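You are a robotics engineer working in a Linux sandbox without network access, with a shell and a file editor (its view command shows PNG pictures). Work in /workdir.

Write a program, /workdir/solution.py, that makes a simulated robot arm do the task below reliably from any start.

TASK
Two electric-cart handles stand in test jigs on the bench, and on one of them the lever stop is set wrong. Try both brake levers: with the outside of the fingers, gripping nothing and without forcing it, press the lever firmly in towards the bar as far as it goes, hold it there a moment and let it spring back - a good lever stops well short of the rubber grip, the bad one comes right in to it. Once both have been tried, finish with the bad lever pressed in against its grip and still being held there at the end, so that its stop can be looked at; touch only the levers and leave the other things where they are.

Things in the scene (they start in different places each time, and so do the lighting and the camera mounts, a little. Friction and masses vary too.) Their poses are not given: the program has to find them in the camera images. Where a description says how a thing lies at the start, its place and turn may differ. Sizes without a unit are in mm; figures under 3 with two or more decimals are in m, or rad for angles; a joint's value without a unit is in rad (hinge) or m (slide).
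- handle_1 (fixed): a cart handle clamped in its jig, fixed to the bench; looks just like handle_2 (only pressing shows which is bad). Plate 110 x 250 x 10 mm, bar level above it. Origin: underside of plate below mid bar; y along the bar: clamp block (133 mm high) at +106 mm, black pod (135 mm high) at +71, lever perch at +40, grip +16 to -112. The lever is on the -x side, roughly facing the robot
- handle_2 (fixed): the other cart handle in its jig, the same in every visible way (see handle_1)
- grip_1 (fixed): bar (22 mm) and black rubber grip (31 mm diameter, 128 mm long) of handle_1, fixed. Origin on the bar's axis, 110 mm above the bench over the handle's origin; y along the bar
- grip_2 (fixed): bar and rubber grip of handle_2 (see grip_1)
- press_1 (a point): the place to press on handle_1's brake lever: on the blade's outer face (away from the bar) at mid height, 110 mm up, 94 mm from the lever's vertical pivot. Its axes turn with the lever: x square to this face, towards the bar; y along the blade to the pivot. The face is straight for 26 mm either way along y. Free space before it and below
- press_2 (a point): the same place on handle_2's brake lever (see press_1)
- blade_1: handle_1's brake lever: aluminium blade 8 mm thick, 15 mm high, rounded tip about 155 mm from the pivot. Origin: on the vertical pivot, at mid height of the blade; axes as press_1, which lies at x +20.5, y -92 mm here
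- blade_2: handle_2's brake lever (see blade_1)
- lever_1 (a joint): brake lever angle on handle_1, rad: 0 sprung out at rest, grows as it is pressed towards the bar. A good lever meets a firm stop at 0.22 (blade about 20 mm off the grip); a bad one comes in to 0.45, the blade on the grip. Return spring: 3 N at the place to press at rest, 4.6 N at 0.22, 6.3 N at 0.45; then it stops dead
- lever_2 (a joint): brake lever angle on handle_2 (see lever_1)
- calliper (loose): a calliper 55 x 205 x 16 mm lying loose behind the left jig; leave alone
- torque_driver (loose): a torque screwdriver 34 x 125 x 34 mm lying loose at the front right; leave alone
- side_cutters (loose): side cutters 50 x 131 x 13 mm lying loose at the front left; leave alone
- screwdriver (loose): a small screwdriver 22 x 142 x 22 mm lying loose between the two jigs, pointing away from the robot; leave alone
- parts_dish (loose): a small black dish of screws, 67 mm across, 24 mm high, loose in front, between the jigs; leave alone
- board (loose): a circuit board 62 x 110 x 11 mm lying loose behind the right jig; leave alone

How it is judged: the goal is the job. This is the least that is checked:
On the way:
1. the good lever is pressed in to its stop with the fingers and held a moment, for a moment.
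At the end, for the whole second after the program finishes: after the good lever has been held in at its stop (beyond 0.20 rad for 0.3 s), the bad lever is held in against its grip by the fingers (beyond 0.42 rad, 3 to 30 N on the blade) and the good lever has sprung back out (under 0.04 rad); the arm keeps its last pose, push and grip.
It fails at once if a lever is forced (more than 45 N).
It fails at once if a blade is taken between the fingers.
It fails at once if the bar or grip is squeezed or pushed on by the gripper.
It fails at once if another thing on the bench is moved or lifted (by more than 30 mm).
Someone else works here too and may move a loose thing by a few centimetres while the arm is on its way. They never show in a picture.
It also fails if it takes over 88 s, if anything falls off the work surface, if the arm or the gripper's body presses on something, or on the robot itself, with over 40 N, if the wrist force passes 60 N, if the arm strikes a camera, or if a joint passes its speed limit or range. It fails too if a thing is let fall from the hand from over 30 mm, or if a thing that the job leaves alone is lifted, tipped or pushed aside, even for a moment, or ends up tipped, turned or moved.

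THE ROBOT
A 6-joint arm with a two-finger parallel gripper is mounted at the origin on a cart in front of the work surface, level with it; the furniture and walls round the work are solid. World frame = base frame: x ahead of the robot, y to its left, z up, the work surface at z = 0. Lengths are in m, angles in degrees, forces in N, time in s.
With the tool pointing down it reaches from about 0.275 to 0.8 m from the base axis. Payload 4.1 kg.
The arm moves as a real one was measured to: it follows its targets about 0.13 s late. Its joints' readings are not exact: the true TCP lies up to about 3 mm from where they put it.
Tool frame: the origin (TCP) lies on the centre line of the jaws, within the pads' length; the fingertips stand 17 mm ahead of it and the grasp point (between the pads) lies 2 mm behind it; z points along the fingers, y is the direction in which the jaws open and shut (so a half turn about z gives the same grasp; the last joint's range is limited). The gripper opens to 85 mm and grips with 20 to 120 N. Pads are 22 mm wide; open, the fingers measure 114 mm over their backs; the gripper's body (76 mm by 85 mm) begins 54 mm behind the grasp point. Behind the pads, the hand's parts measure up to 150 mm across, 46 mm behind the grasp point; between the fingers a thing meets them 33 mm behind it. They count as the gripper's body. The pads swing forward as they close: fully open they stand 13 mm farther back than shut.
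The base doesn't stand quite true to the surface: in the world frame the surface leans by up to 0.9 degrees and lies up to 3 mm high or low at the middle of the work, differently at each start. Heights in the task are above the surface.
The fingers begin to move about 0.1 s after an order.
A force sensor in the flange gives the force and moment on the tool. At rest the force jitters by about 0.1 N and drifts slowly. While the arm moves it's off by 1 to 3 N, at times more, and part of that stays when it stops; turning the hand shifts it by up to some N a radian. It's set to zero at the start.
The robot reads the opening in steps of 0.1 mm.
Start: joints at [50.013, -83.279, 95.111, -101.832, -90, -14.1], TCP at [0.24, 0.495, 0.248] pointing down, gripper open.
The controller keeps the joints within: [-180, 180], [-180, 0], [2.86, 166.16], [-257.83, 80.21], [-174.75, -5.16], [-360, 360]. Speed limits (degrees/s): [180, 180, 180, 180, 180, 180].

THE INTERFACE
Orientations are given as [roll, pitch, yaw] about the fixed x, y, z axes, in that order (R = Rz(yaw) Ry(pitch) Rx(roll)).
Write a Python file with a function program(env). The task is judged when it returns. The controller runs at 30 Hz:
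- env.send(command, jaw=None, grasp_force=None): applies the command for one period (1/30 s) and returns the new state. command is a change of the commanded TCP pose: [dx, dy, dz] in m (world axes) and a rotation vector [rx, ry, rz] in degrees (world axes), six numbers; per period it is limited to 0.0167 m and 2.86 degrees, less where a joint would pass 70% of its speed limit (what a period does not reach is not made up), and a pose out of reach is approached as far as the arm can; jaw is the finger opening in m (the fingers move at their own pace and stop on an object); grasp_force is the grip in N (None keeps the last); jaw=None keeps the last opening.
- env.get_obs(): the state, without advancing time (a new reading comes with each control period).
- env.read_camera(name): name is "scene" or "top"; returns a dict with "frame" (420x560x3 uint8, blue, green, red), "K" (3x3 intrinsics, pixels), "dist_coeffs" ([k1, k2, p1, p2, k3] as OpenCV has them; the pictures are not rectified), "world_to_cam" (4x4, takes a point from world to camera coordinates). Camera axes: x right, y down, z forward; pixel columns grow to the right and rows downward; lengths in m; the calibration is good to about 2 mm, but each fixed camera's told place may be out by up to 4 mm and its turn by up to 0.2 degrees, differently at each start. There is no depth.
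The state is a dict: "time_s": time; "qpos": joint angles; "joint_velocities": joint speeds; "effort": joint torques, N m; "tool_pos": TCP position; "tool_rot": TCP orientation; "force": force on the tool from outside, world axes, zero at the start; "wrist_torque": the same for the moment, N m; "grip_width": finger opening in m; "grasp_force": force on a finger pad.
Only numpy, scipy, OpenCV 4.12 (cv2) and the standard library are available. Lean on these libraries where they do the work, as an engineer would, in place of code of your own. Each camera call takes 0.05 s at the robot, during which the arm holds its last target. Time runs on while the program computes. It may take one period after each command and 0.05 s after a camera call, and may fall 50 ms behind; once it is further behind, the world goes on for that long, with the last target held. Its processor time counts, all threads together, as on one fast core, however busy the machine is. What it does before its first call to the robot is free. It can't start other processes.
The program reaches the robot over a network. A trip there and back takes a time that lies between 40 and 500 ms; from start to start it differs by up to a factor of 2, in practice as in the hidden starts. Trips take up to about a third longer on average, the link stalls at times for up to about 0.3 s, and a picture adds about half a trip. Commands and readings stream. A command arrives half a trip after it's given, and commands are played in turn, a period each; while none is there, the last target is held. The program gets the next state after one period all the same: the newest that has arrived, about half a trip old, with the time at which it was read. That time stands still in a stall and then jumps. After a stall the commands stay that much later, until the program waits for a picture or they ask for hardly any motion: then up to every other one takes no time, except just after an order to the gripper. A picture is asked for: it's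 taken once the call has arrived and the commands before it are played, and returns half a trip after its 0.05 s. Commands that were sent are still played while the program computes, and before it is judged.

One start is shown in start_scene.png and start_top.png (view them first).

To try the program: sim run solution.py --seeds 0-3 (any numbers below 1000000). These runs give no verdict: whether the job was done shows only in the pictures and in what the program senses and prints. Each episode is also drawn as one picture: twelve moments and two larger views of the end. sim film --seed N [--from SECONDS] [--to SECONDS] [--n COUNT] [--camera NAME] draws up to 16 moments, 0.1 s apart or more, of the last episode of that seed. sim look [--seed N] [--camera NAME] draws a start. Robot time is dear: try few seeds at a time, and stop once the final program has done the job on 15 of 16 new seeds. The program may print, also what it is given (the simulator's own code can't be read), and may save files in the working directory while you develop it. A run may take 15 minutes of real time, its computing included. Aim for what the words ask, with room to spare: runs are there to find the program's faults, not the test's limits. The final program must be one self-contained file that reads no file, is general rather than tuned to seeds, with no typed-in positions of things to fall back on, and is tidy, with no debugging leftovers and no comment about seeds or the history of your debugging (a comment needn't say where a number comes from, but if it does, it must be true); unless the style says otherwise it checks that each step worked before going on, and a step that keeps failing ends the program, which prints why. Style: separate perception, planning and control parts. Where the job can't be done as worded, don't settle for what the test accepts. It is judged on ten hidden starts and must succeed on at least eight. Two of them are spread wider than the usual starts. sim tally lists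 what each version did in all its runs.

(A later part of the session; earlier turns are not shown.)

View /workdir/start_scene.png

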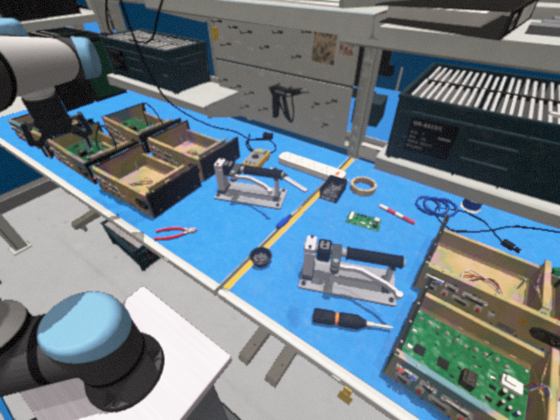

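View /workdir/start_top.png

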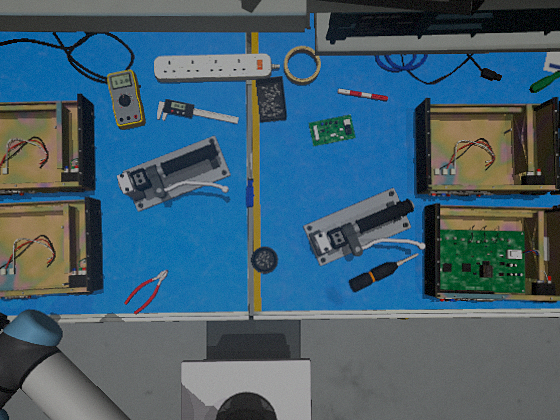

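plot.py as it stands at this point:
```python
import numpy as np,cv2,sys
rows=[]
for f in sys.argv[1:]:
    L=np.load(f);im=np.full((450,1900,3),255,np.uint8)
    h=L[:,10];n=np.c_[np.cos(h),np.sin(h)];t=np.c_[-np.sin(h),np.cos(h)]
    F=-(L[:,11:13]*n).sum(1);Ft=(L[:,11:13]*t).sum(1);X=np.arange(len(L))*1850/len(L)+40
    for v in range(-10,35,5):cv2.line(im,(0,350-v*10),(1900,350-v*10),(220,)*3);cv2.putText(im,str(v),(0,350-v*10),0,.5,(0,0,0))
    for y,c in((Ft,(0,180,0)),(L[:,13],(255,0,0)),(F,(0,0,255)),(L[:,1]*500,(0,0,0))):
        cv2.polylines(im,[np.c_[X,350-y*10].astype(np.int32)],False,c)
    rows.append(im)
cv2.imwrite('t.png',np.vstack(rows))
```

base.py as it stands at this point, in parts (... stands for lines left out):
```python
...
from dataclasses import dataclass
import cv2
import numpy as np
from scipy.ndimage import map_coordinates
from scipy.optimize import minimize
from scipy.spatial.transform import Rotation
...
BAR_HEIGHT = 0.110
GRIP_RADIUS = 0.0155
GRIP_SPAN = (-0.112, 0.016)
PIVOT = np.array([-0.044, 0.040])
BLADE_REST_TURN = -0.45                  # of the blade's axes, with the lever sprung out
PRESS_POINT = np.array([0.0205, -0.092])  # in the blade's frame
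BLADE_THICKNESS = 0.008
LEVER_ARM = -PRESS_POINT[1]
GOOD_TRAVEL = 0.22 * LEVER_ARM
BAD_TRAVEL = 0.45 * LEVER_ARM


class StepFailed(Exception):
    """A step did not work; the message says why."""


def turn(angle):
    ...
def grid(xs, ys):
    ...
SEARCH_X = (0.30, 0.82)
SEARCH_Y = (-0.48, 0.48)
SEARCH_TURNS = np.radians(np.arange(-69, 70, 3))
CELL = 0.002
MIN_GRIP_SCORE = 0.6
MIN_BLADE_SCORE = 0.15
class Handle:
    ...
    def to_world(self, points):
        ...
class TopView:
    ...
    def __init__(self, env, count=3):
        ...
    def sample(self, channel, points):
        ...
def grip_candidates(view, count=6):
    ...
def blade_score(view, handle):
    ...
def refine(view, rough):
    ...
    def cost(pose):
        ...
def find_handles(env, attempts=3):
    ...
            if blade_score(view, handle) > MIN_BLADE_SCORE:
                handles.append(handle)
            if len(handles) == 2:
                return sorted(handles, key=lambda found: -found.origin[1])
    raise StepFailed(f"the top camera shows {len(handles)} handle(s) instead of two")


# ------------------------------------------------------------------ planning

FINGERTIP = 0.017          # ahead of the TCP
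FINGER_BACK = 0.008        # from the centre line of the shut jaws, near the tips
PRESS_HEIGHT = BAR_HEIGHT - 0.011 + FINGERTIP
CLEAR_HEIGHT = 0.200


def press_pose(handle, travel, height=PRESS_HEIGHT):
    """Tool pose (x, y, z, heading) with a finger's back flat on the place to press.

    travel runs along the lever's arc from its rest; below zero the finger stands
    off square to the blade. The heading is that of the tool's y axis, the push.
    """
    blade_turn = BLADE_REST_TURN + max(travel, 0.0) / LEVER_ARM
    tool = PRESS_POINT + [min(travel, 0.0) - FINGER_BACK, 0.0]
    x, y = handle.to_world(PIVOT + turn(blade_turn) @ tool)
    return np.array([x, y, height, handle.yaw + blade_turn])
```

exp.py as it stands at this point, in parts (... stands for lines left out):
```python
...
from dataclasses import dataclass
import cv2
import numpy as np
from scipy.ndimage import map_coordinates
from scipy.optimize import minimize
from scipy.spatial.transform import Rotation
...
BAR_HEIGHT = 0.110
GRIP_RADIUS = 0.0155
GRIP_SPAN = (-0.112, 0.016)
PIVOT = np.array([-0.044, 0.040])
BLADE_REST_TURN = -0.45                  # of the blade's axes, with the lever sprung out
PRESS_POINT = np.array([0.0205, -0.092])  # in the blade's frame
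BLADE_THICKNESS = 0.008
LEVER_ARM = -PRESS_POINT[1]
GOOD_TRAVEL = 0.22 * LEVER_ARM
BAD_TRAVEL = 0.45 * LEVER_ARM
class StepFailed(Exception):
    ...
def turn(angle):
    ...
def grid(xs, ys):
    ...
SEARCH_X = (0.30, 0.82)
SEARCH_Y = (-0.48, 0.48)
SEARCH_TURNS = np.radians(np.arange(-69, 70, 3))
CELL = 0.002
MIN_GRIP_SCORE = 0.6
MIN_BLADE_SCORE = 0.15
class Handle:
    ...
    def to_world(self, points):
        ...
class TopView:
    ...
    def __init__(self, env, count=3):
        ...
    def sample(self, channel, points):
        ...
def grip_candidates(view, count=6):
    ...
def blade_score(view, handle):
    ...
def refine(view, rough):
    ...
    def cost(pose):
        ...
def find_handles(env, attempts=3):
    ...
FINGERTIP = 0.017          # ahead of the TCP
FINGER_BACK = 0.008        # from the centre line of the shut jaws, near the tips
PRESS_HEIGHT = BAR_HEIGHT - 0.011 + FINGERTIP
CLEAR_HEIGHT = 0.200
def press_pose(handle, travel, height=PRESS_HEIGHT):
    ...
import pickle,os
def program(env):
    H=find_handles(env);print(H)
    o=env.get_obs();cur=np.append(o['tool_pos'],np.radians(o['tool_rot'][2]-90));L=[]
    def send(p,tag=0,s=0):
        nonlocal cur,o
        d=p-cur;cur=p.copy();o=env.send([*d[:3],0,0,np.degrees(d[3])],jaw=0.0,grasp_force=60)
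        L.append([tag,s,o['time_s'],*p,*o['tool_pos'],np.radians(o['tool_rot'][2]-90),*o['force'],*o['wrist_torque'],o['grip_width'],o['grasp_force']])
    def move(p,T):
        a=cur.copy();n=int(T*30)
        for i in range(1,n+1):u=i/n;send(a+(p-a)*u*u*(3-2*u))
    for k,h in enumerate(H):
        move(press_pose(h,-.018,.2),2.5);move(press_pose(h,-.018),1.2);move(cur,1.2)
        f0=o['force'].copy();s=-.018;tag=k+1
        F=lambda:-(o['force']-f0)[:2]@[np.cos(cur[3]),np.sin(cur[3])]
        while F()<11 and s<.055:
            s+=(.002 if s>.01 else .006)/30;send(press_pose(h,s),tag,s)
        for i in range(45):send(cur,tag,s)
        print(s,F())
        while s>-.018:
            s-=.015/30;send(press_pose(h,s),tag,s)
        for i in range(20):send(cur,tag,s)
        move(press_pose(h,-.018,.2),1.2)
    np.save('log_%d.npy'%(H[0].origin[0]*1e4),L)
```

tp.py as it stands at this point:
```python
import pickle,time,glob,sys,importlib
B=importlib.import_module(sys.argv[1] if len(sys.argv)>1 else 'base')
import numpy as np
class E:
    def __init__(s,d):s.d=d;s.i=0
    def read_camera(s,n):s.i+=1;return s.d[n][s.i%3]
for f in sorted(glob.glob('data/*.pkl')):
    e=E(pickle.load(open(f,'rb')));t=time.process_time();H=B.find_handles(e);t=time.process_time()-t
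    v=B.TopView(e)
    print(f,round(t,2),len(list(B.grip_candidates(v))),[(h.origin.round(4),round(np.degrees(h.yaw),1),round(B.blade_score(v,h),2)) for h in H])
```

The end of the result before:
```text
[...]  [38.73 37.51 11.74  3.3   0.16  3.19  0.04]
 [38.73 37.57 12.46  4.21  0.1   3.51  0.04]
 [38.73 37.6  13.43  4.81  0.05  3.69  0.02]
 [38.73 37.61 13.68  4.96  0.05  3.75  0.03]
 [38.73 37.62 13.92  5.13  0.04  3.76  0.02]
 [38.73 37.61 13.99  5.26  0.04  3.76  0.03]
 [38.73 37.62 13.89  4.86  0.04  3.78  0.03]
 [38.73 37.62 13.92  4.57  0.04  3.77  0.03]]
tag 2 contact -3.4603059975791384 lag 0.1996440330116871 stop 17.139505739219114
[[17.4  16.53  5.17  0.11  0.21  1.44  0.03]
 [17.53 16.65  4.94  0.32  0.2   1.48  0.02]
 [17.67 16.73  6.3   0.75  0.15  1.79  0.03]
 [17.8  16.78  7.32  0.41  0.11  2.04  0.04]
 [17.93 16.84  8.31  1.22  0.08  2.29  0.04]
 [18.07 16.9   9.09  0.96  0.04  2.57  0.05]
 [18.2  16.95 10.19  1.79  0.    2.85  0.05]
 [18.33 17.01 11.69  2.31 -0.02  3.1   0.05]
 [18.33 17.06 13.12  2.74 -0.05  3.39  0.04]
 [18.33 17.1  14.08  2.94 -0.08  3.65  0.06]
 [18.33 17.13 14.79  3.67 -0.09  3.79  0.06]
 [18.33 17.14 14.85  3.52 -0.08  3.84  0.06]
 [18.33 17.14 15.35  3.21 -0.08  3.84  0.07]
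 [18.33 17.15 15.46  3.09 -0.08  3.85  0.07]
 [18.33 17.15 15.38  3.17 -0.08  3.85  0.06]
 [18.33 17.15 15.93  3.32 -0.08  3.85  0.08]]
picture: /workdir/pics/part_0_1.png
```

```bash
cd /workdir; sed -i 's/for y,c in((Ft/Fm=-(L[:,14:16]*t).sum(1)*-1\/.25;Fmt=-(L[:,14:16]*n).sum(1)\/.25\n    for y,c in((Fm,(255,0,255)),(Fmt,(200,200,0)),(Ft/' plot.py; python plot.py log_5138.npy log_5370.npy
```

View /workdir/t.png

View /workdir/pics/part_0_1.png

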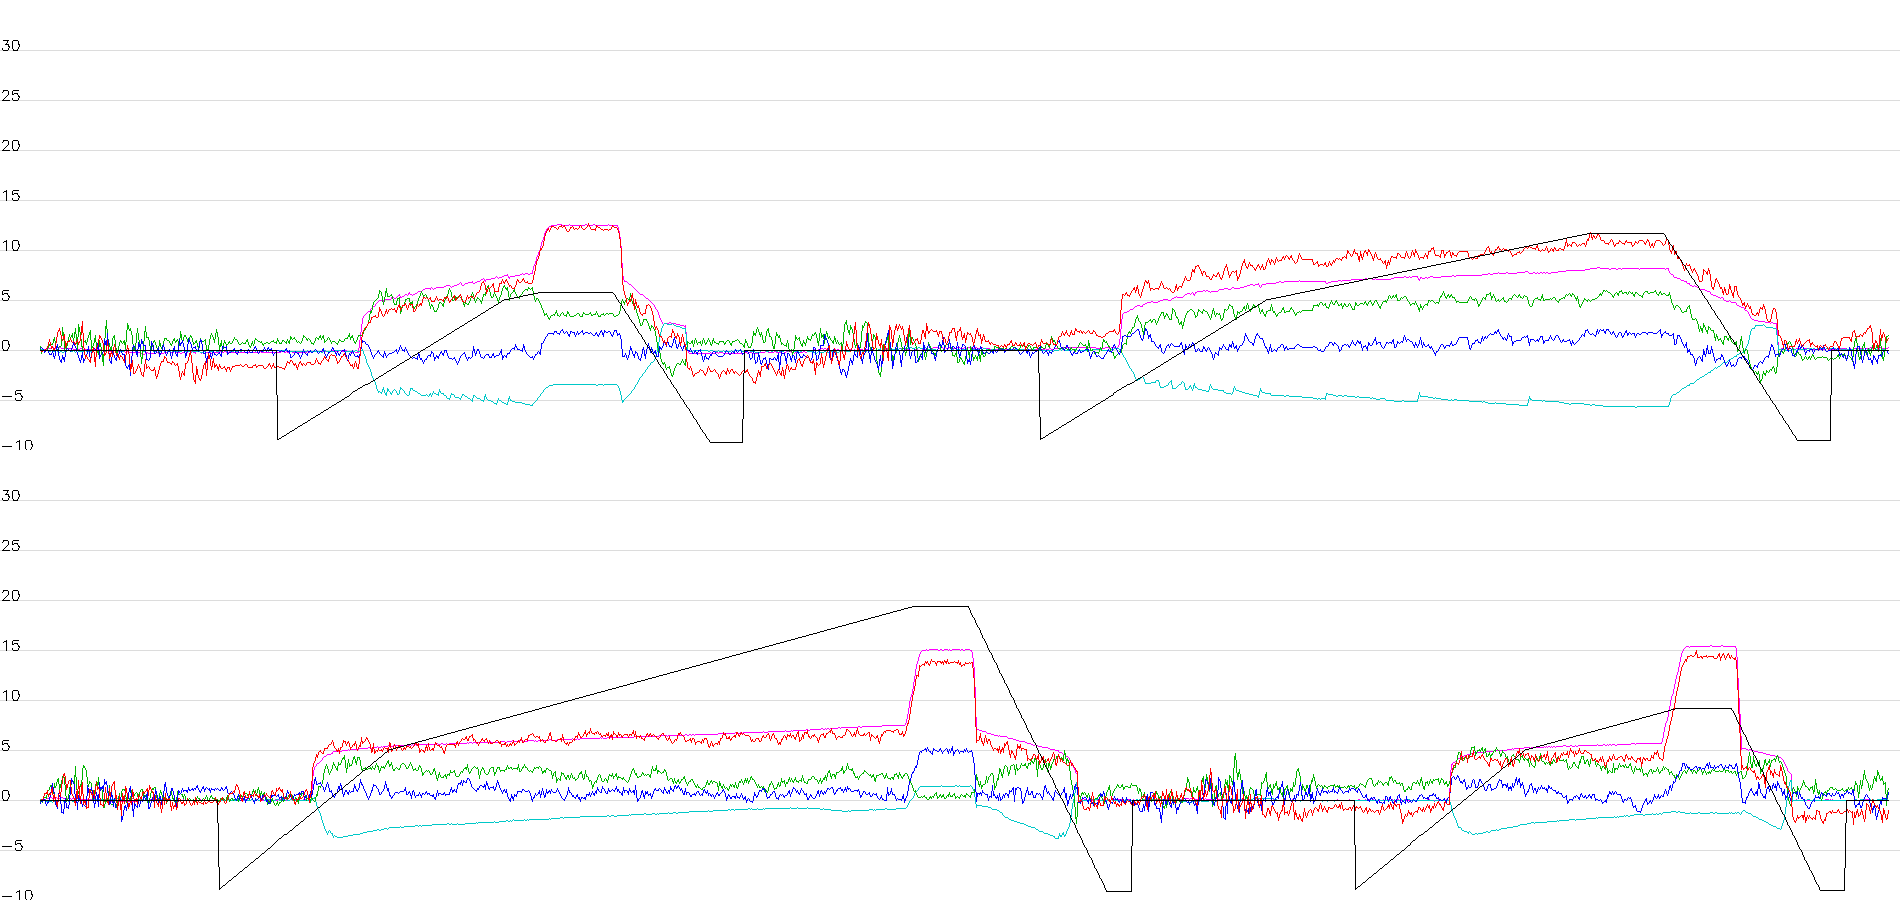

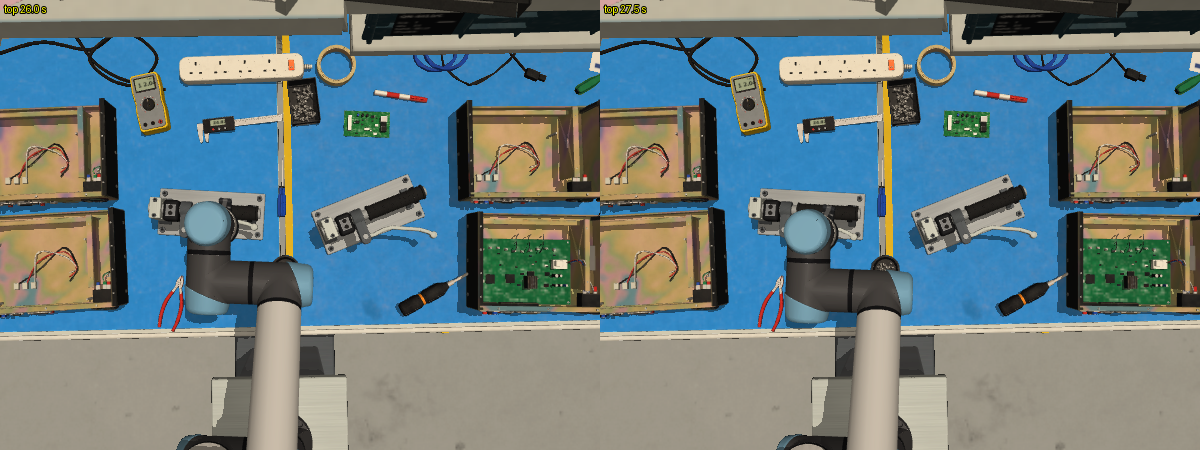

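```bash
cd /workdir; python - <<'E'
s=open('base.py').read()
s=s[:s.index('# ------------------------------------------------------------------ planning')]
s=s.replace("""GOOD_TRAVEL = 0.22 * LEVER_ARM
BAD_TRAVEL = 0.45 * LEVER_ARM
""","""STOP_TRAVEL = {"good": 0.22 * LEVER_ARM, "bad": 0.45 * LEVER_ARM}  # of the press point
""")
s+='''# ------------------------------------------------------------------ planning

FINGERTIP = 0.017     # ahead of the TCP
FINGER_BACK = 0.013   # from the centre line of the shut jaws
TIP_DEPTH = 0.011     # of the fingertips below the middle of the blade
PRESS_HEIGHT = BAR_HEIGHT - TIP_DEPTH + FINGERTIP
CLEAR_HEIGHT = 0.220
STAND_OFF = 0.018     # gap before the blade when coming down and going up
TOOL_ON_BLADE = PRESS_POINT - [FINGER_BACK, 0.0]
PUSH_SPEED = 0.008    # m/s
CREEP_SPEED = 0.0015  # m/s
CREEP_ZONE = 0.004    # either side of a place where a stop may be
STOP_TOLERANCE = 0.006


@dataclass
class Stroke:
    """The tool's path for one lever, with a finger's back flat on the place to press.

    Travel is measured along the press point's arc from the lever's rest; below
    zero the path runs straight out from the blade.
    """
    pivot: np.ndarray
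    heading: float  # direction of the push with the lever at rest

    @classmethod
    def of(cls, handle):
        return cls(handle.to_world(PIVOT), handle.yaw + BLADE_REST_TURN)

    def shifted(self, distance):
        """The same stroke for a blade that rests this much farther in."""
        return Stroke(self.pivot + turn(self.heading) @ [distance, 0.0], self.heading)

    def pose(self, travel, height=PRESS_HEIGHT):
        """Tool pose (x, y, z, heading of the tool's y axis), pointing down."""
        heading = self.heading + max(travel, 0.0) / LEVER_ARM
        x, y = self.pivot + turn(heading) @ (TOOL_ON_BLADE + [min(travel, 0.0), 0.0])
        return np.array([x, y, height, heading])

    def travel(self, pose):
        """Inverse of pose(), from the tool's position."""
        tool = (pose[:2] - self.pivot) @ turn(self.heading)
        if tool[0] <= TOOL_ON_BLADE[0]:
            return tool[0] - TOOL_ON_BLADE[0]
        return LEVER_ARM * np.angle(complex(*tool) / complex(*TOOL_ON_BLADE))


def push_speed(travel):
    """Slow wherever a stop may come, and all the way beyond the last one."""
    careful = (abs(travel - STOP_TRAVEL["good"]) < CREEP_ZONE
               or travel > STOP_TRAVEL["bad"] - CREEP_ZONE)
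    return CREEP_SPEED if careful else PUSH_SPEED


def judge(travel):
    """'good' or 'bad', from the travel at which a lever stopped."""
    for verdict, expected in STOP_TRAVEL.items():
        if abs(travel - expected) < STOP_TOLERANCE:
            return verdict
    raise StepFailed(f"the lever stopped after {travel * 1000:.1f} mm, where no stop should be")


# ------------------------------------------------------------------- control

PERIOD = 1 / 30
GRIP_FORCE = 60.0
SENSOR_TO_BLADE = 0.25   # moment arm of the push about the wrist sensor
TRANSFER_SPEED = 0.20    # m/s, mean
LOWERING_SPEED = 0.07    # m/s, mean
RELEASE_SPEED = 0.025    # m/s, mean
TURN_SPEED = 0.6         # rad/s, mean
MAX_LEAD = 0.0022        # of the command over the reported pose: bounds the force if the link stalls
BUMP_FORCE = 12.0
TOUCH_FORCE = 1.5
STOP_FORCE = 12.0        # well over the return spring and friction
HOLD_FORCE = 15.0
HOLD_BAND = 2.0
STOP_STIFFNESS = 10000.0  # N per m of command, arm and stop together
HOLD_TIME = 1.0
SPRING_BACK_TOLERANCE = 0.003


class Arm:
    """Streams poses (x, y, z, heading) of the shut, downward-pointing gripper."""

    def __init__(self, env):
        self.env = env
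        self.state = env.get_obs()
        self.target = self.pose
        self.tare()

    @property
    def pose(self):
        rotation = Rotation.from_euler("xyz", self.state["tool_rot"], degrees=True)
        x, y, _ = rotation.apply([0.0, 1.0, 0.0])
        return np.append(self.state["tool_pos"], np.arctan2(y, x))

    @property
    def push(self):
        """Force of the finger along the heading; the moment gives it with less noise."""
        moment = (self.state["wrist_torque"] - self.idle_moment)[:2]
        return (moment @ turn(self.target[3]))[1] / SENSOR_TO_BLADE

    @property
    def load(self):
        """Size of the force on the tool, in any direction."""
        return np.linalg.norm(self.state["force"] - self.idle_force)

    def tare(self):
        self.idle_force = np.array(self.state["force"])
        self.idle_moment = np.array(self.state["wrist_torque"])

    def step(self, pose):
        change = pose - self.target
        self.target = pose
        self.state = self.env.send([*change[:3], 0.0, 0.0, np.degrees(change[3])],
                                   jaw=0.0, grasp_force=GRIP_FORCE)

    def wait(self, seconds):
        """Hold the target for this long on the robot's clock; returns the pushes felt."""
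        end = self.state["time_s"] + seconds
        pushes = []
        while self.state["time_s"] < end:
            self.step(self.target)
            pushes.append(self.push)
        return np.array(pushes)

    def settle(self):
        """Wait until the arm has played its commands and stands still."""
        for _ in range(12):
            before = self.pose
            self.wait(0.25)
            if np.linalg.norm((self.pose - before)[:3]) < 0.0001:
                return
        raise StepFailed("the arm does not come to rest")

    def glide(self, goal, speed, guarded=True):
        """Go straight to a pose; if guarded, give up on meeting something."""
        start = self.target
        change = goal - start
        seconds = max(np.linalg.norm(change[:3]) / speed, abs(change[3]) / TURN_SPEED)
        for share in eased(seconds):
            self.step(start + share * change)
            if guarded and self.load > BUMP_FORCE:
                raise StepFailed("the hand met something on its way")

    def arrive(self):
        """Settle and check that the arm is where it was sent."""
        self.settle()
        error = self.target - self.pose
        if np.linalg.norm(error[:3]) > 0.001 or abs(error[3]) > 0.02:
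            self.target = self.pose
            raise StepFailed("the arm did not reach its place before the lever")

    def advance(self, path, speed_at, start, end, force):
        """Follow path(travel) until the push reaches force; returns the commanded travel."""
        travel = start
        deadline = self.state["time_s"] + 25.0
        while self.push < force:
            if travel > end or self.state["time_s"] > deadline:
                raise StepFailed(f"no resistance of {force:g} N was met along the stroke")
            if self.load > 2 * HOLD_FORCE:
                raise StepFailed("the hand is caught on something")
            if np.linalg.norm((self.target - self.pose)[:2]) < MAX_LEAD:
                travel += speed_at(travel) * PERIOD
            self.step(path(travel))
        return travel


def eased(seconds):
    """Shares of a move, one per period, with a smooth start and end."""
    u = np.linspace(0.0, 1.0, int(seconds / PERIOD) + 3)[1:]
    return u * u * (3 - 2 * u)


class Lever:
    """Works one brake lever with the arm."""

    def __init__(self, arm, name, handle):
        self.arm = arm
        self.name = name
        self.stroke = Stroke.of(handle)

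    def approach(self):
        """Bring the shut fingers down before the blade, unless they are there already."""
        arm, ready = self.arm, self.stroke.pose(-STAND_OFF)
        if np.linalg.norm((arm.target - ready)[:3]) > 0.001:
            arm.glide(np.array([*arm.target[:2], CLEAR_HEIGHT, arm.target[3]]),
                      TRANSFER_SPEED / 2, guarded=False)
            arm.glide(self.stroke.pose(-STAND_OFF, CLEAR_HEIGHT), TRANSFER_SPEED)
            arm.glide(ready, LOWERING_SPEED)
        arm.arrive()
        if arm.state["grip_width"] > 0.003:
            raise StepFailed("the fingers did not shut")
        arm.tare()

    def touch(self):
        """Feel for the blade and move the stroke to where it really rests."""
        arm, planned = self.arm, self.stroke
        arm.advance(lambda gap: planned.shifted(gap).pose(0.0), lambda _: PUSH_SPEED,
                    -STAND_OFF, STAND_OFF, TOUCH_FORCE)
        rest = (arm.pose[:2] - planned.pose(0.0)[:2]) @ turn(planned.heading)
        self.stroke = planned.shifted(rest[0])

    def press(self):
        """Press the lever firmly to its stop and hold it there; returns the verdict."""
        arm = self.arm
        self.approach()
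        self.touch()
        travel = arm.advance(self.stroke.pose, push_speed, self.stroke.travel(arm.target),
                             STOP_TRAVEL["bad"] + STOP_TOLERANCE, STOP_FORCE)
        for _ in range(5):
            arm.settle()
            if abs(HOLD_FORCE - arm.push) < HOLD_BAND:
                break
            travel += (HOLD_FORCE - arm.push) / STOP_STIFFNESS
            arm.glide(self.stroke.pose(travel), CREEP_SPEED, guarded=False)
        pushes = arm.wait(HOLD_TIME)
        if pushes.min() < STOP_FORCE or pushes.max() > HOLD_FORCE + 2 * HOLD_BAND:
            raise StepFailed(f"the push on the stop is not steady ({pushes[-1]:.1f} N)")
        reached = self.stroke.travel(arm.pose)
        verdict = judge(reached)
        print(f"{self.name} lever: held at {reached / LEVER_ARM:.2f} rad "
              f"with {pushes.mean():.1f} N, {verdict}")
        return verdict

    def back_off(self):
        """Draw back along the stroke; returns the travel at which the blade left the finger."""
        arm = self.arm
        start = self.stroke.travel(arm.target)
        parted = None
        for share in eased((start + STAND_OFF) / RELEASE_SPEED):
            arm.step(self.stroke.pose(start - share * (start + STAND_OFF)))
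            if parted is None and arm.push < TOUCH_FORCE / 2:
                parted = self.stroke.travel(arm.pose)
        arm.settle()
        return self.stroke.travel(arm.pose) if parted is None else parted

    def release(self):
        """Let the lever out and check that it follows the finger back to its rest."""
        if self.back_off() > SPRING_BACK_TOLERANCE or self.arm.push > TOUCH_FORCE:
            raise StepFailed("the lever did not spring back")

    def test(self):
        """Press, hold and let go; returns the verdict."""
        verdict = self.press()
        self.release()
        return verdict

    def show(self):
        """Press the bad lever in to its grip and leave it held."""
        if self.press() != "bad":
            raise StepFailed("the lever stopped short of the grip this time")

    def attempt(self, action, attempts=2):
        """Run test or show; after a failure, get clear of the blade and try again."""
        arm = self.arm
        for _ in range(attempts):
            try:
                return action()
            except StepFailed as failure:
                print(f"{self.name} lever: {failure}")
                if np.isclose(arm.target[2], PRESS_HEIGHT) and self.stroke.travel(arm.target) > -STAND_OFF:
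                    self.back_off()
                arm.glide(np.array([*arm.target[:2], CLEAR_HEIGHT, arm.target[3]]),
                          LOWERING_SPEED, guarded=False)
        raise StepFailed(f"the {self.name} lever could not be worked in {attempts} attempts")


# ----------------------------------------------------------------------- job

def program(env):
    try:
        handles = find_handles(env)
        arm = Arm(env)
        levers = [Lever(arm, name, handle) for name, handle in zip(("left", "right"), handles)]
        verdicts = [lever.attempt(lever.test) for lever in levers]
        if verdicts.count("bad") != 1:
            raise StepFailed(f"both levers test {verdicts[0]}")
        bad = levers[verdicts.index("bad")]
        bad.attempt(bad.show)
        print(f"Done: the {bad.name} lever is the bad one and is held against its grip.")
    except StepFailed as failure:
        print(f"Stopped: {failure}")
'''
open('solution.py','w').write(s)
E
cat > mk.sh <<'E'
cp solution.py dbg.py; cat >> dbg.py <<'F'
_program=program
def program(env):
    import pickle
    L=[];S={}
    class W:
        def __getattr__(s,n):return getattr(env,n)
    _step=Arm.step
    def step(a,p):
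        _step(a,p);o=a.state
        L.append([0,a.push/500,o['time_s'],*p,*a.pose,*o['force'],*o['wrist_torque'],o['grip_width'],o['grasp_force']])
    Arm.step=step
    _t=Lever.touch
    def t(s):
        p=s.stroke;_t(s);S.setdefault('k',p.pivot[0]);print('  touch %.1f t=%.1f'%(((s.stroke.pivot-p.pivot)@turn(p.heading))[0]*1e3,s.arm.state['time_s']),p.pivot.round(3),round(np.degrees(p.heading+.45)))
    Lever.touch=t
    _b=Lever.back_off
    def b(s):
        r=_b(s);print('  parted %.1f'%(r*1e3));return r
    Lever.back_off=b
    _program(env)
    np.save('log_%d.npy'%(S['k']*1e4),L)
F
E
rm log_*; sh mk.sh; sim run dbg.py --seeds 0-3; python plot.py log_*
```

View /workdir/t.png

```text
seed 0: ran (60.41 s, 0.47 s of it while the program computed)
  peaks (forces smoothed over 0.04 s; joint_speed as a share of its limit): {'wrist_N': 15.81, 'joint_speed': 0.29}
  printed:
      touch -3.7 t=7.1 [0.489 0.236] -23
    left lever: held at 0.21 rad with 14.4 N, good
      parted -0.7
      touch -4.0 t=22.6 [ 0.557 -0.195] 10
    right lever: held at 0.47 rad with 14.5 N, bad
      parted -0.2
      touch 0.0 t=43.9 [ 0.553 -0.194] 10
    right lever: held at 0.47 rad with 14.7 N, bad
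    Done: the right lever is the bad one and is held against its grip.
seed 1: ran (64.89 s, 0.46 s of it while the program computed)
  peaks (forces smoothed over 0.04 s; joint_speed as a share of its limit): {'wrist_N': 15.99, 'joint_speed': 0.29}
  printed:
      touch 1.4 t=8.4 [0.496 0.2  ] -4
    left lever: held at 0.45 rad with 15.2 N, bad
      parted -1.0
      touch 1.6 t=32.9 [ 0.475 -0.194] 20
    right lever: held at 0.22 rad with 14.4 N, good
      parted -1.3
      touch 0.0 t=50.0 [0.497 0.199] -4
    left lever: held at 0.45 rad with 15.2 N, bad
    Done: the left lever is the bad one and is held against its grip.
seed 2: ran (57.56 s, 0.44 s of it while the program computed)
  peaks (forces smoothed over 0.04 s; joint_speed as a share of its limit): {'wrist_N': 18.59, 'joint_speed': 0.2}
  printed:
      touch -3.5 t=7.6 [0.522 0.236] -19
    left lever: held at 0.21 rad with 14.9 N, good
      parted -1.0
      touch -4.0 t=23.1 [ 0.576 -0.138] -21
    right lever: held at 0.45 rad with 16.6 N, bad
      parted -1.1
      touch -0.0 t=42.6 [ 0.573 -0.135] -21
    right lever: held at 0.45 rad with 15.3 N, bad
    Done: the right lever is the bad one and is held against its grip.
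seed 3: ran (66.88 s, 0.47 s of it while the program computed)
  peaks (forces smoothed over 0.04 s; joint_speed as a share of its limit): {'wrist_N': 18.74, 'joint_speed': 0.26}
  printed:
      touch -4.7 t=7.7 [0.563 0.212] -16
    left lever: held at 0.47 rad with 15.1 N, bad
      parted -0.4
      touch -2.6 t=32.8 [ 0.503 -0.201] 3
    right lever: held at 0.24 rad with 14.8 N, good
      parted -0.7
      touch 0.0 t=51.0 [0.559 0.215] -16
    left lever: held at 0.47 rad with 14.9 N, bad
    Done: the left lever is the bad one and is held against its grip.
seed 0 drawn, picture: /workdir/pics/film_10_0.png
seed 1 drawn, picture: /workdir/pics/film_10_1.png
seed 2 drawn, picture: /workdir/pics/film_10_2.png
seed 3 drawn, picture: /workdir/pics/film_10_3.png
4 run
```

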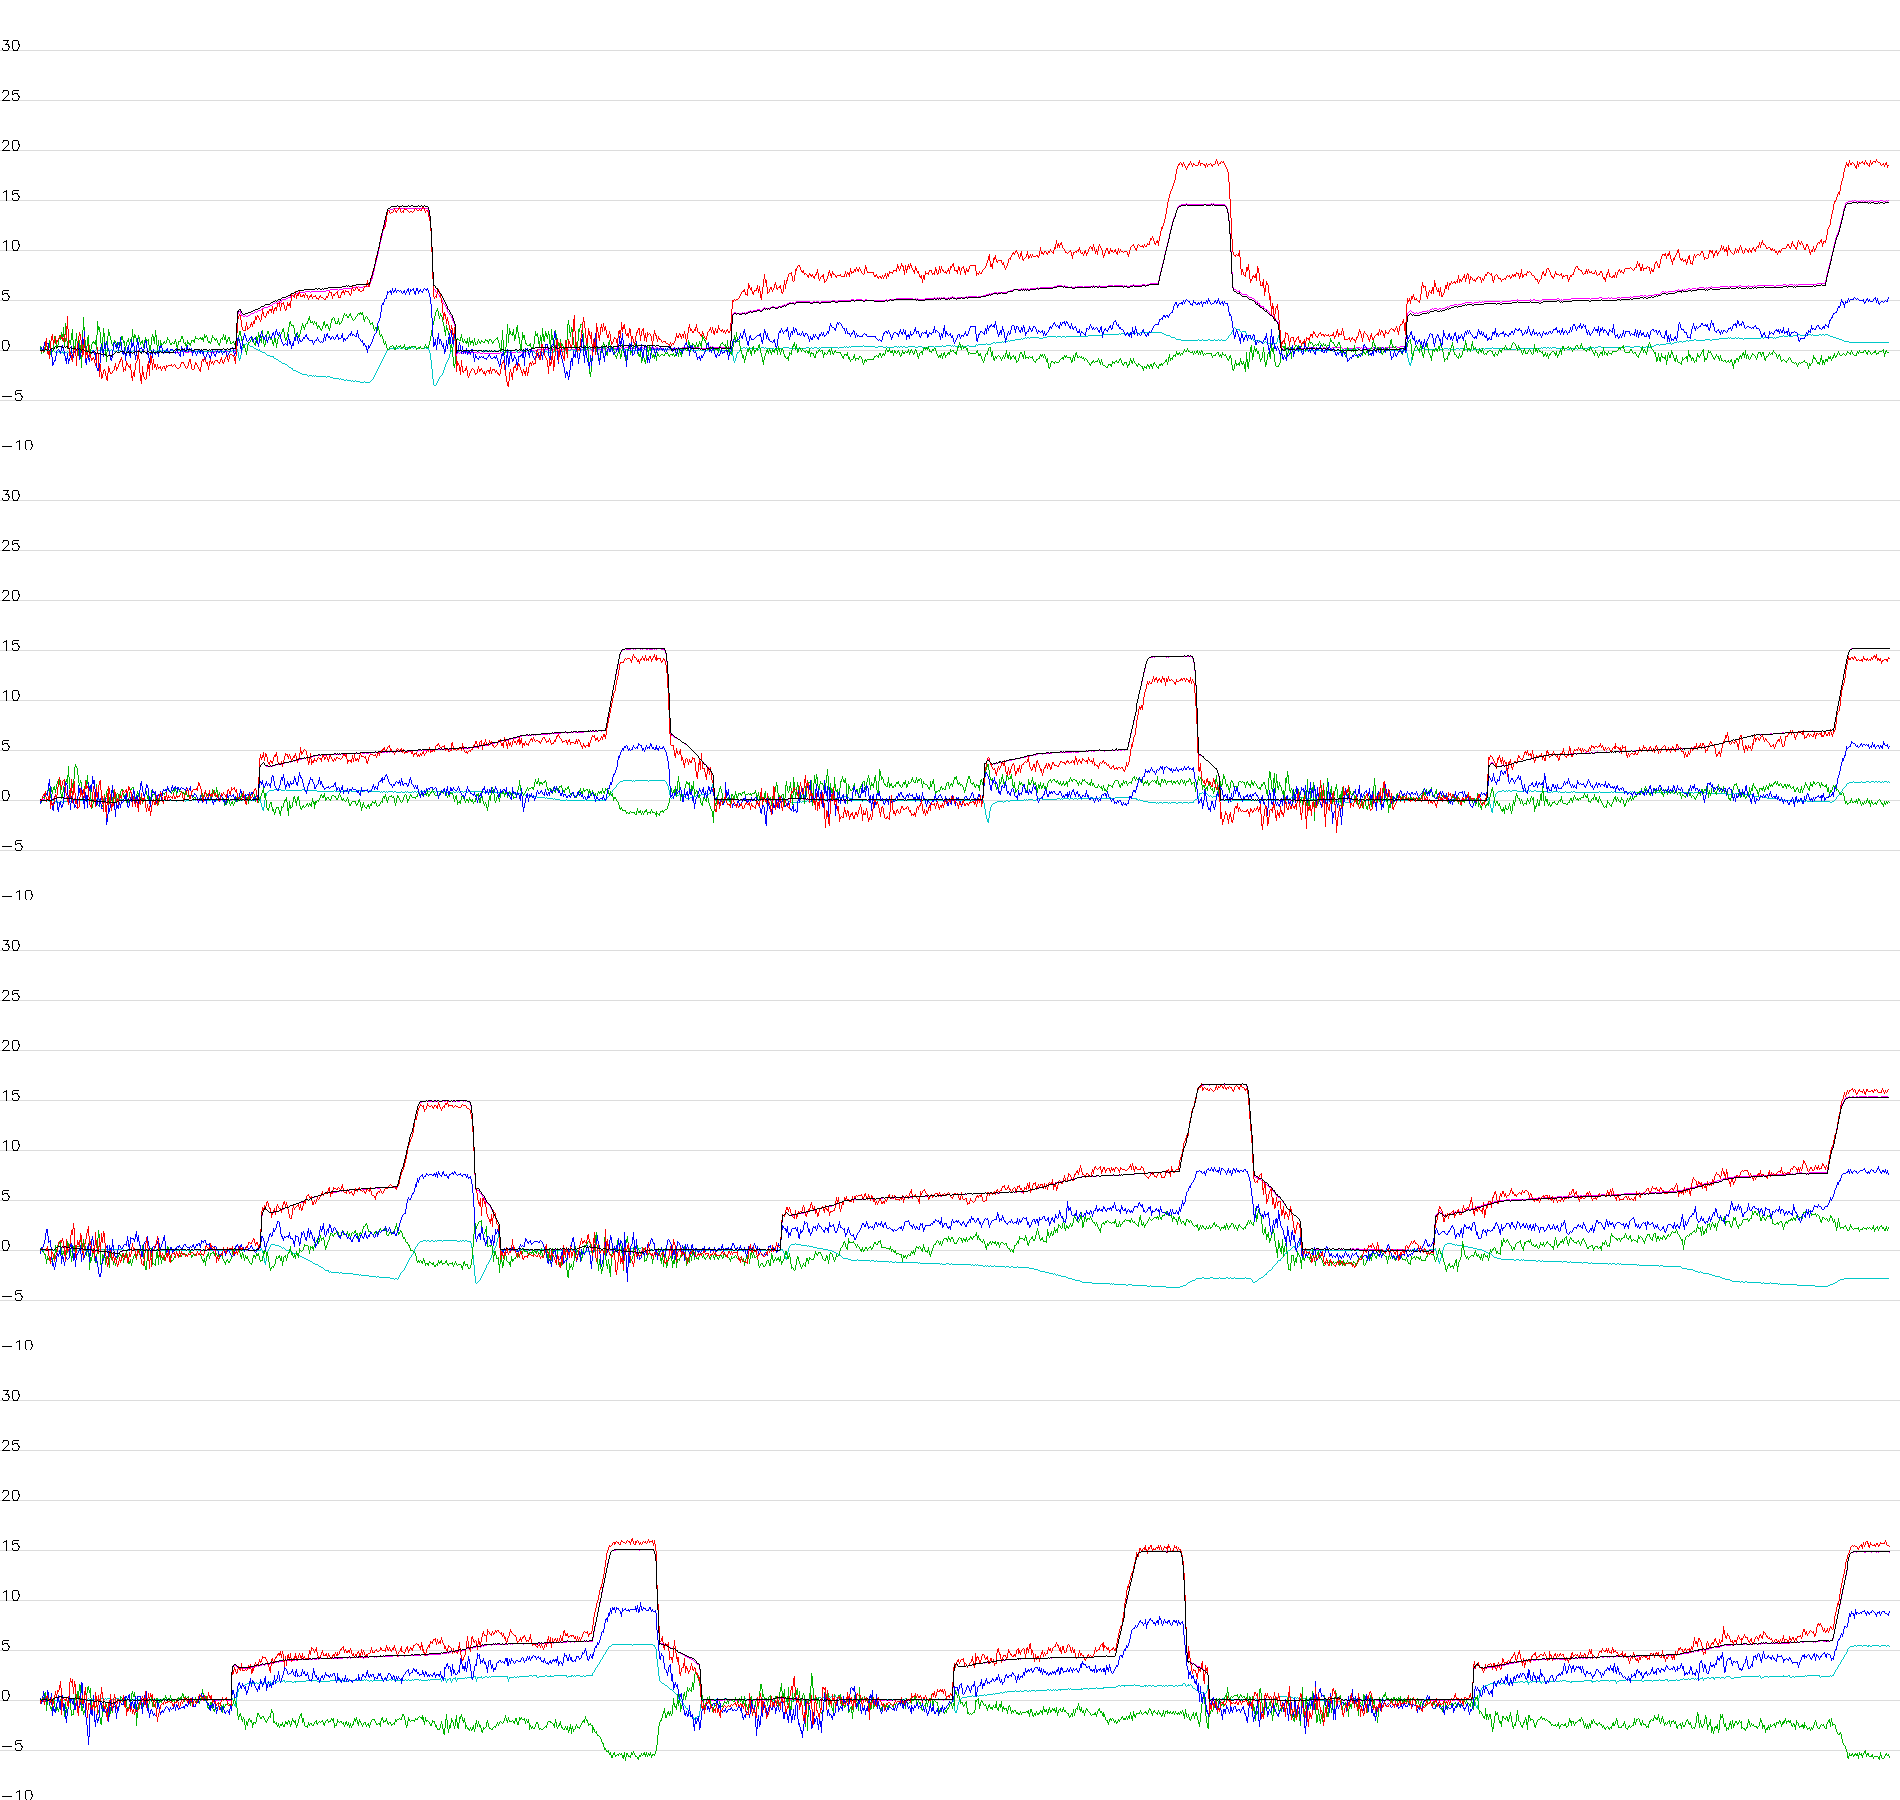

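View /workdir/pics/film_10_3.png

```bash
cd /workdir; cp solution.py fing.py; cat >> fing.py <<'E'
def program(env):
    a=Arm(env);a.glide(np.array([.42,0,.3,0.]),.2);a.glide(np.array([.27,-.27,.44,np.radians(-58)]),.2);a.settle()
    S=[env.read_camera('scene') for _ in range(6)];c=S[0];im=np.mean([s['frame'] for s in S],0).astype(np.uint8)
    p=a.pose;G=grid(np.arange(.09,-.04,-.0002),np.arange(-.08,.08,.0002)).reshape(-1,2)
    W=p[:3]+G[:,:1]*[0,0,1]+G[:,1:]*[np.cos(p[3]),np.sin(p[3]),0];T=c['world_to_cam']
    uv=cv2.projectPoints(W,cv2.Rodrigues(T[:3,:3])[0],T[:3,3].copy(),c['K'],c['dist_coeffs'])[0].reshape(-1,800,2).astype(np.float32)
    r=cv2.remap(im,uv[...,0],uv[...,1],cv2.INTER_CUBIC);r=(255*(r/255.)**.6).astype(np.uint8)
    for z in range(-40,90,20):cv2.line(r,(0,(90-z)*5),(800,(90-z)*5),(0,0,255));cv2.putText(r,str(z),(0,(90-z)*5),0,.5,(0,255,255))
    for y in range(0,800,100):cv2.line(r,(y,0),(y,650),(0,0,255))
    cv2.imwrite('f.png',np.hstack([r,cv2.resize(im,(867,len(r)))]))
E
sim run fing.py --seeds 3
```

View /workdir/f.png

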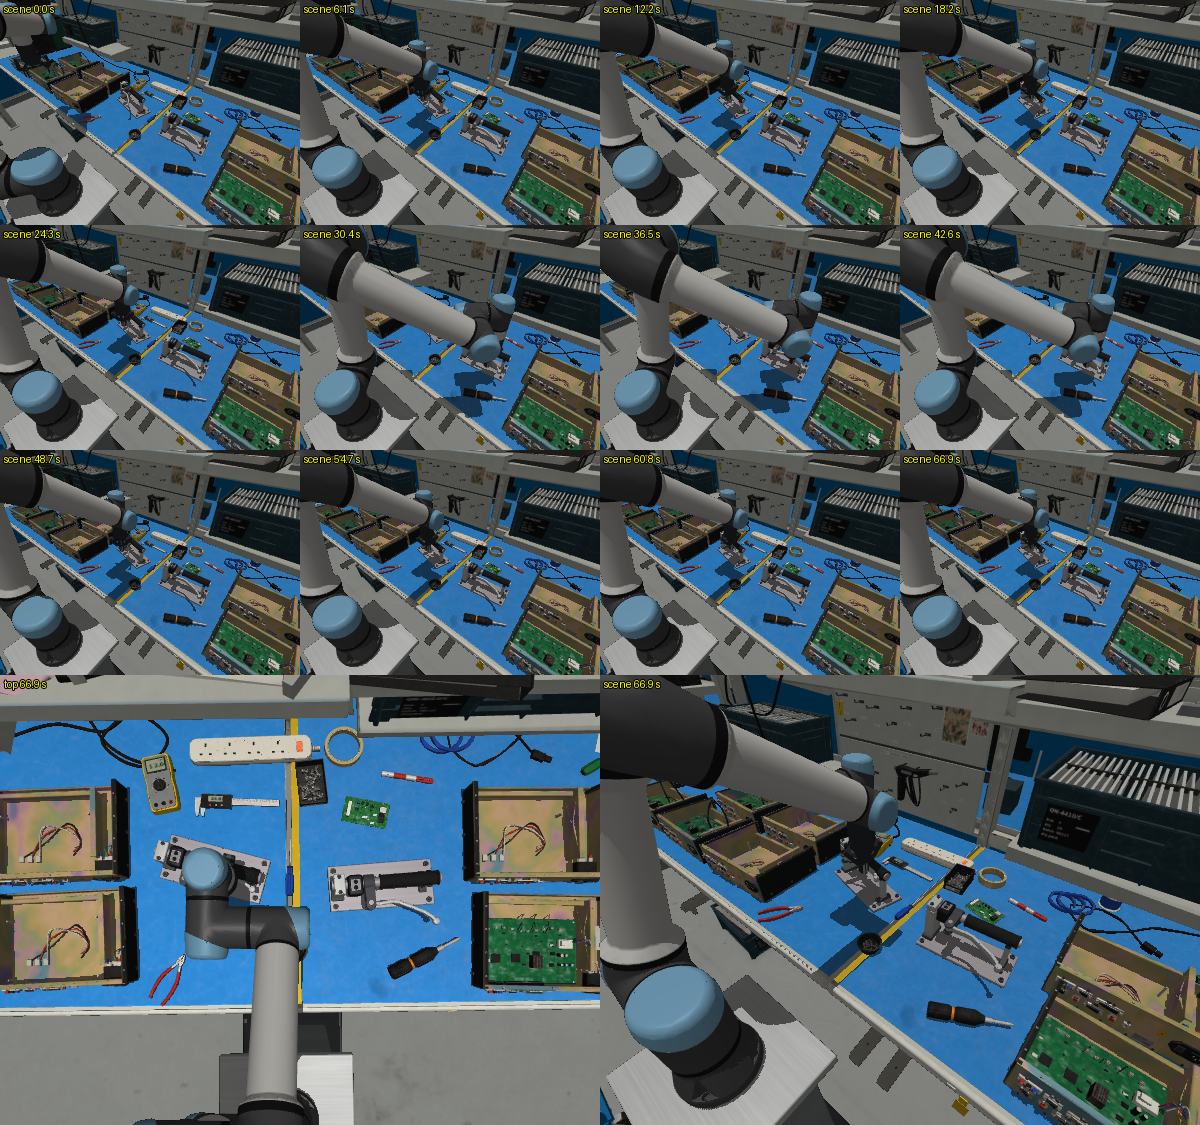

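```text
seed 3: ran (7.88 s, 0.33 s of it while the program computed)
  peaks (forces smoothed over 0.04 s; joint_speed as a share of its limit): {'wrist_N': 0.73, 'joint_speed': 0.32}
seed 3 drawn, picture: /workdir/pics/film_11_3.png
1 run
```

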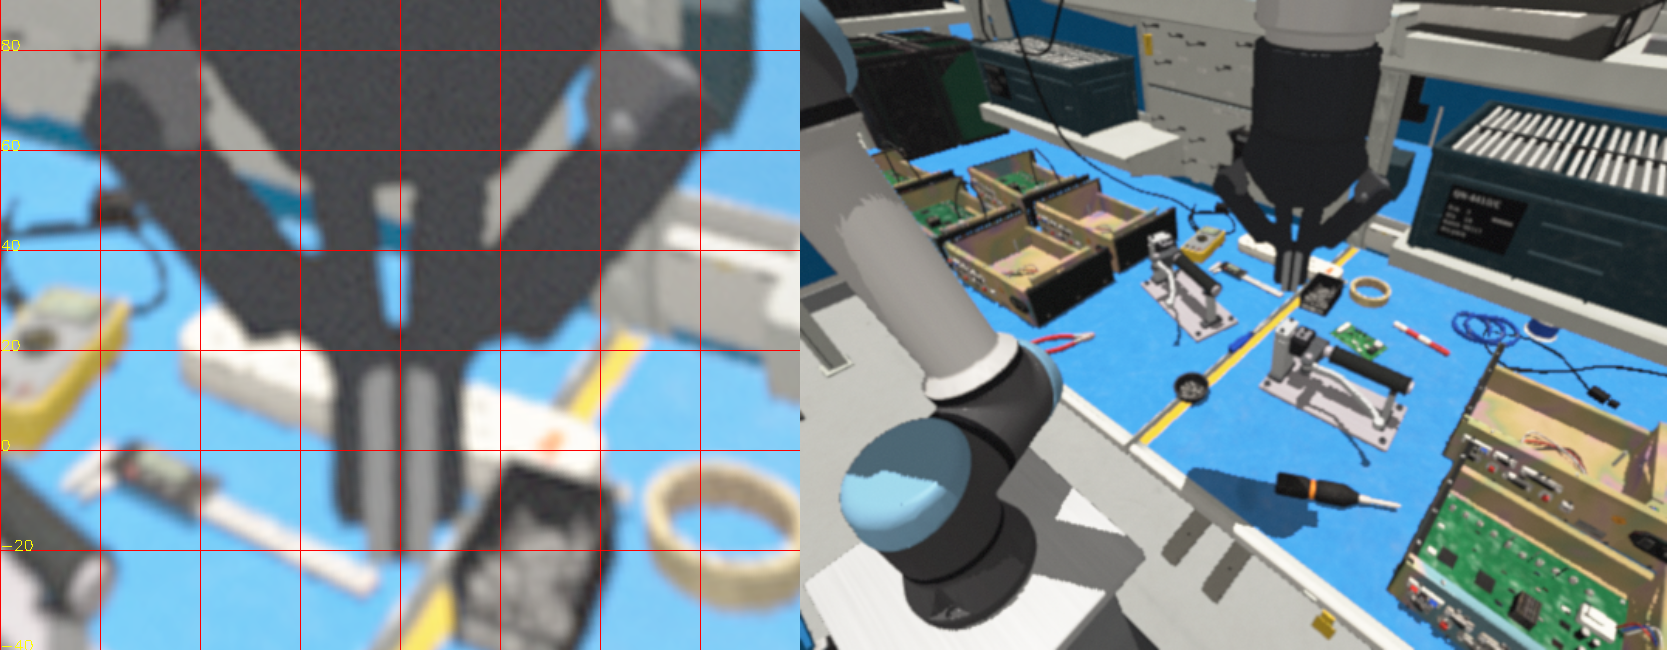

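```bash
cd /workdir; python - <<'E'
s=open('solution.py').read()
def R(a,b):
    global s
    assert s.count(a)==1,a
    s=s.replace(a,b)
R("CREEP_SPEED = 0.0015  # m/s","CREEP_SPEED = 0.002   # m/s")
R('''def push_speed(travel):
    """Slow wherever a stop may come, and all the way beyond the last one."""
    careful = (abs(travel - STOP_TRAVEL["good"]) < CREEP_ZONE
               or travel > STOP_TRAVEL["bad"] - CREEP_ZONE)
    return CREEP_SPEED if careful else PUSH_SPEED
''','''def push_speed(travel, known_bad):
    """Slow wherever a stop may come, and all the way beyond the last one."""
    near_good = not known_bad and abs(travel - STOP_TRAVEL["good"]) < CREEP_ZONE
    near_bad = travel > STOP_TRAVEL["bad"] - CREEP_ZONE
    return CREEP_SPEED if near_good or near_bad else PUSH_SPEED
''')
R("def press(self):","def press(self, known_bad=False):")
R('''arm.advance(self.stroke.pose, push_speed, self.stroke.travel(arm.target),
''','''arm.advance(self.stroke.pose, lambda at: push_speed(at, known_bad),
                             self.stroke.travel(arm.target),
''')
R('if self.press() != "bad"','if self.press(known_bad=True) != "bad"')
R("HOLD_FORCE = 15.0\nHOLD_BAND = 2.0","HOLD_FORCE = 15.5\nHOLD_BAND = 2.5")
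R("self.wait(0.25)","self.wait(0.3)")
R("# of the command over the reported pose: bounds the force if the link stalls","# of command over reported pose: bounds the force if the link stalls")
R('''            arm.glide(np.array([*arm.target[:2], CLEAR_HEIGHT, arm.target[3]]),
                      TRANSFER_SPEED / 2, guarded=False)
''','''            arm.rise()
''')
R('''                if np.isclose(arm.target[2], PRESS_HEIGHT) and self.stroke.travel(arm.target) > -STAND_OFF:
                    self.back_off()
                arm.glide(np.array([*arm.target[:2], CLEAR_HEIGHT, arm.target[3]]),
                          LOWERING_SPEED, guarded=False)
''','''                at_blade = np.isclose(arm.target[2], PRESS_HEIGHT)
                if at_blade and self.stroke.travel(arm.target) > -STAND_OFF:
                    self.back_off()
                arm.rise()
''')
R('''    def arrive(self):''','''    def rise(self):
        """Go vertically to the height that clears the jigs."""
        x, y, _, heading = self.target
        self.glide(np.array([x, y, CLEAR_HEIGHT, heading]), RISING_SPEED, guarded=False)

    def arrive(self):''')
R("LOWERING_SPEED = 0.07 ","RISING_SPEED = 0.10      # m/s, mean\nLOWERING_SPEED = 0.07 ")
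open('solution.py','w').write(s)
E
cat > tp2.py <<'E'
import pickle,glob,numpy as np,cv2,solution as B
class E:
    def __init__(s,d,f,T):s.d=d;s.i=0;s.f=f;s.T=T
    def read_camera(s,n):
        s.i+=1;c=dict(s.d[n][s.i%3]);c['frame']=np.clip(s.f(c['frame'].astype(float)),0,255).astype(np.uint8);c['world_to_cam']=c['world_to_cam']@s.T;return c
for f in sorted(glob.glob('data/*.pkl')):
    d=pickle.load(open(f,'rb'));e=E(d,lambda x:x,np.eye(4));H0=B.find_handles(e);v=B.TopView(e)
    print([(r.origin.round(2),round(B.blade_score(v,B.refine(v,r)),2)) for r in B.grip_candidates(v)])
    out=[]
    for g in (lambda x:x*.45,lambda x:x*1.6,lambda x:x+20,lambda x:255*(x/255)**.7,lambda x:x*[.7,1,1.3]):
        H=B.find_handles(E(d,g,np.eye(4)));out.append(max(np.linalg.norm(B.Stroke.of(a).pose(0)[:2]-B.Stroke.of(b).pose(0)[:2]) for a,b in zip(H,H0)))
    for a in (-.45,.45):
        T=np.eye(4);T[:2,:2]=B.turn(a);T[:2,3]=[.55,0]-B.turn(a)@[.55,0]
        H=B.find_handles(E(d,lambda x:x,T));out.append(max(np.linalg.norm(T[:2,:2]@B.Stroke.of(a).pose(0)[:2]+T[:2,3]-B.Stroke.of(b).pose(0)[:2]) for a,b in zip(H,H0)))
    print((np.array(out)*1e3).round(1))
E
python tp2.py; sim run solution.py --seeds 100-103
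```

```text
[(array([0.59, 0.16]), np.float64(0.8)), (array([ 0.55, -0.24]), np.float64(0.67)), (array([ 0.35, -0.25]), np.float64(0.02))]
[0.  0.7 0.2 0.3 1.  0.  0.1]
[(array([0.51, 0.18]), np.float64(0.82)), (array([ 0.61, -0.23]), np.float64(0.67)), (array([ 0.35, -0.23]), np.float64(0.03))]
[0.  1.1 0.7 1.  1.  0.  0. ]
[(array([ 0.53, -0.22]), np.float64(0.6)), (array([0.54, 0.16]), np.float64(0.58)), (array([ 0.32, -0.28]), np.float64(-0.13))]
[0.  0.2 0.7 0.7 0.7 0.5 0. ]
[(array([0.55, 0.18]), np.float64(0.76)), (array([ 0.6, -0.2]), np.float64(0.44)), (array([ 0.3 , -0.21]), np.float64(-0.05))]
[0.  1.7 0.7 1.2 0.9 0.  0.1]
seed 100: ran (3.7 s, 0.88 s of it while the program computed)
  peaks (forces smoothed over 0.04 s; joint_speed as a share of its limit): {'wrist_N': 0.02, 'joint_speed': 0.0}
  printed:
    Stopped: the top camera shows 0 handle(s) instead of two
seed 101: ran (58.65 s, 0.44 s of it while the program computed)
  peaks (forces smoothed over 0.04 s; joint_speed as a share of its limit): {'wrist_N': 20.76, 'joint_speed': 0.27}
  printed:
    left lever: held at 0.46 rad with 16.6 N, bad
    right lever: held at 0.23 rad with 16.7 N, good
    left lever: held at 0.46 rad with 16.7 N, bad
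    Done: the left lever is the bad one and is held against its grip.
seed 102: ran (50.63 s, 0.43 s of it while the program computed)
  peaks (forces smoothed over 0.04 s; joint_speed as a share of its limit): {'wrist_N': 19.29, 'joint_speed': 0.25}
  printed:
    left lever: held at 0.21 rad with 16.3 N, good
    right lever: held at 0.45 rad with 15.2 N, bad
    right lever: held at 0.45 rad with 15.7 N, bad
    Done: the right lever is the bad one and is held against its grip.
seed 103: ran (53.51 s, 0.41 s of it while the program computed)
  peaks (forces smoothed over 0.04 s; joint_speed as a share of its limit): {'wrist_N': 18.33, 'joint_speed': 0.25}
  printed:
    left lever: held at 0.42 rad with 16.1 N, bad
    right lever: held at 0.21 rad with 15.6 N, good
    left lever: held at 0.42 rad with 15.8 N, bad
    Done: the left lever is the bad one and is held against its grip.
seed 101 drawn, picture: /workdir/pics/film_15_101.png
seed 102 drawn, picture: /workdir/pics/film_15_102.png
seed 103 drawn, picture: /workdir/pics/film_15_103.png
4 run
```

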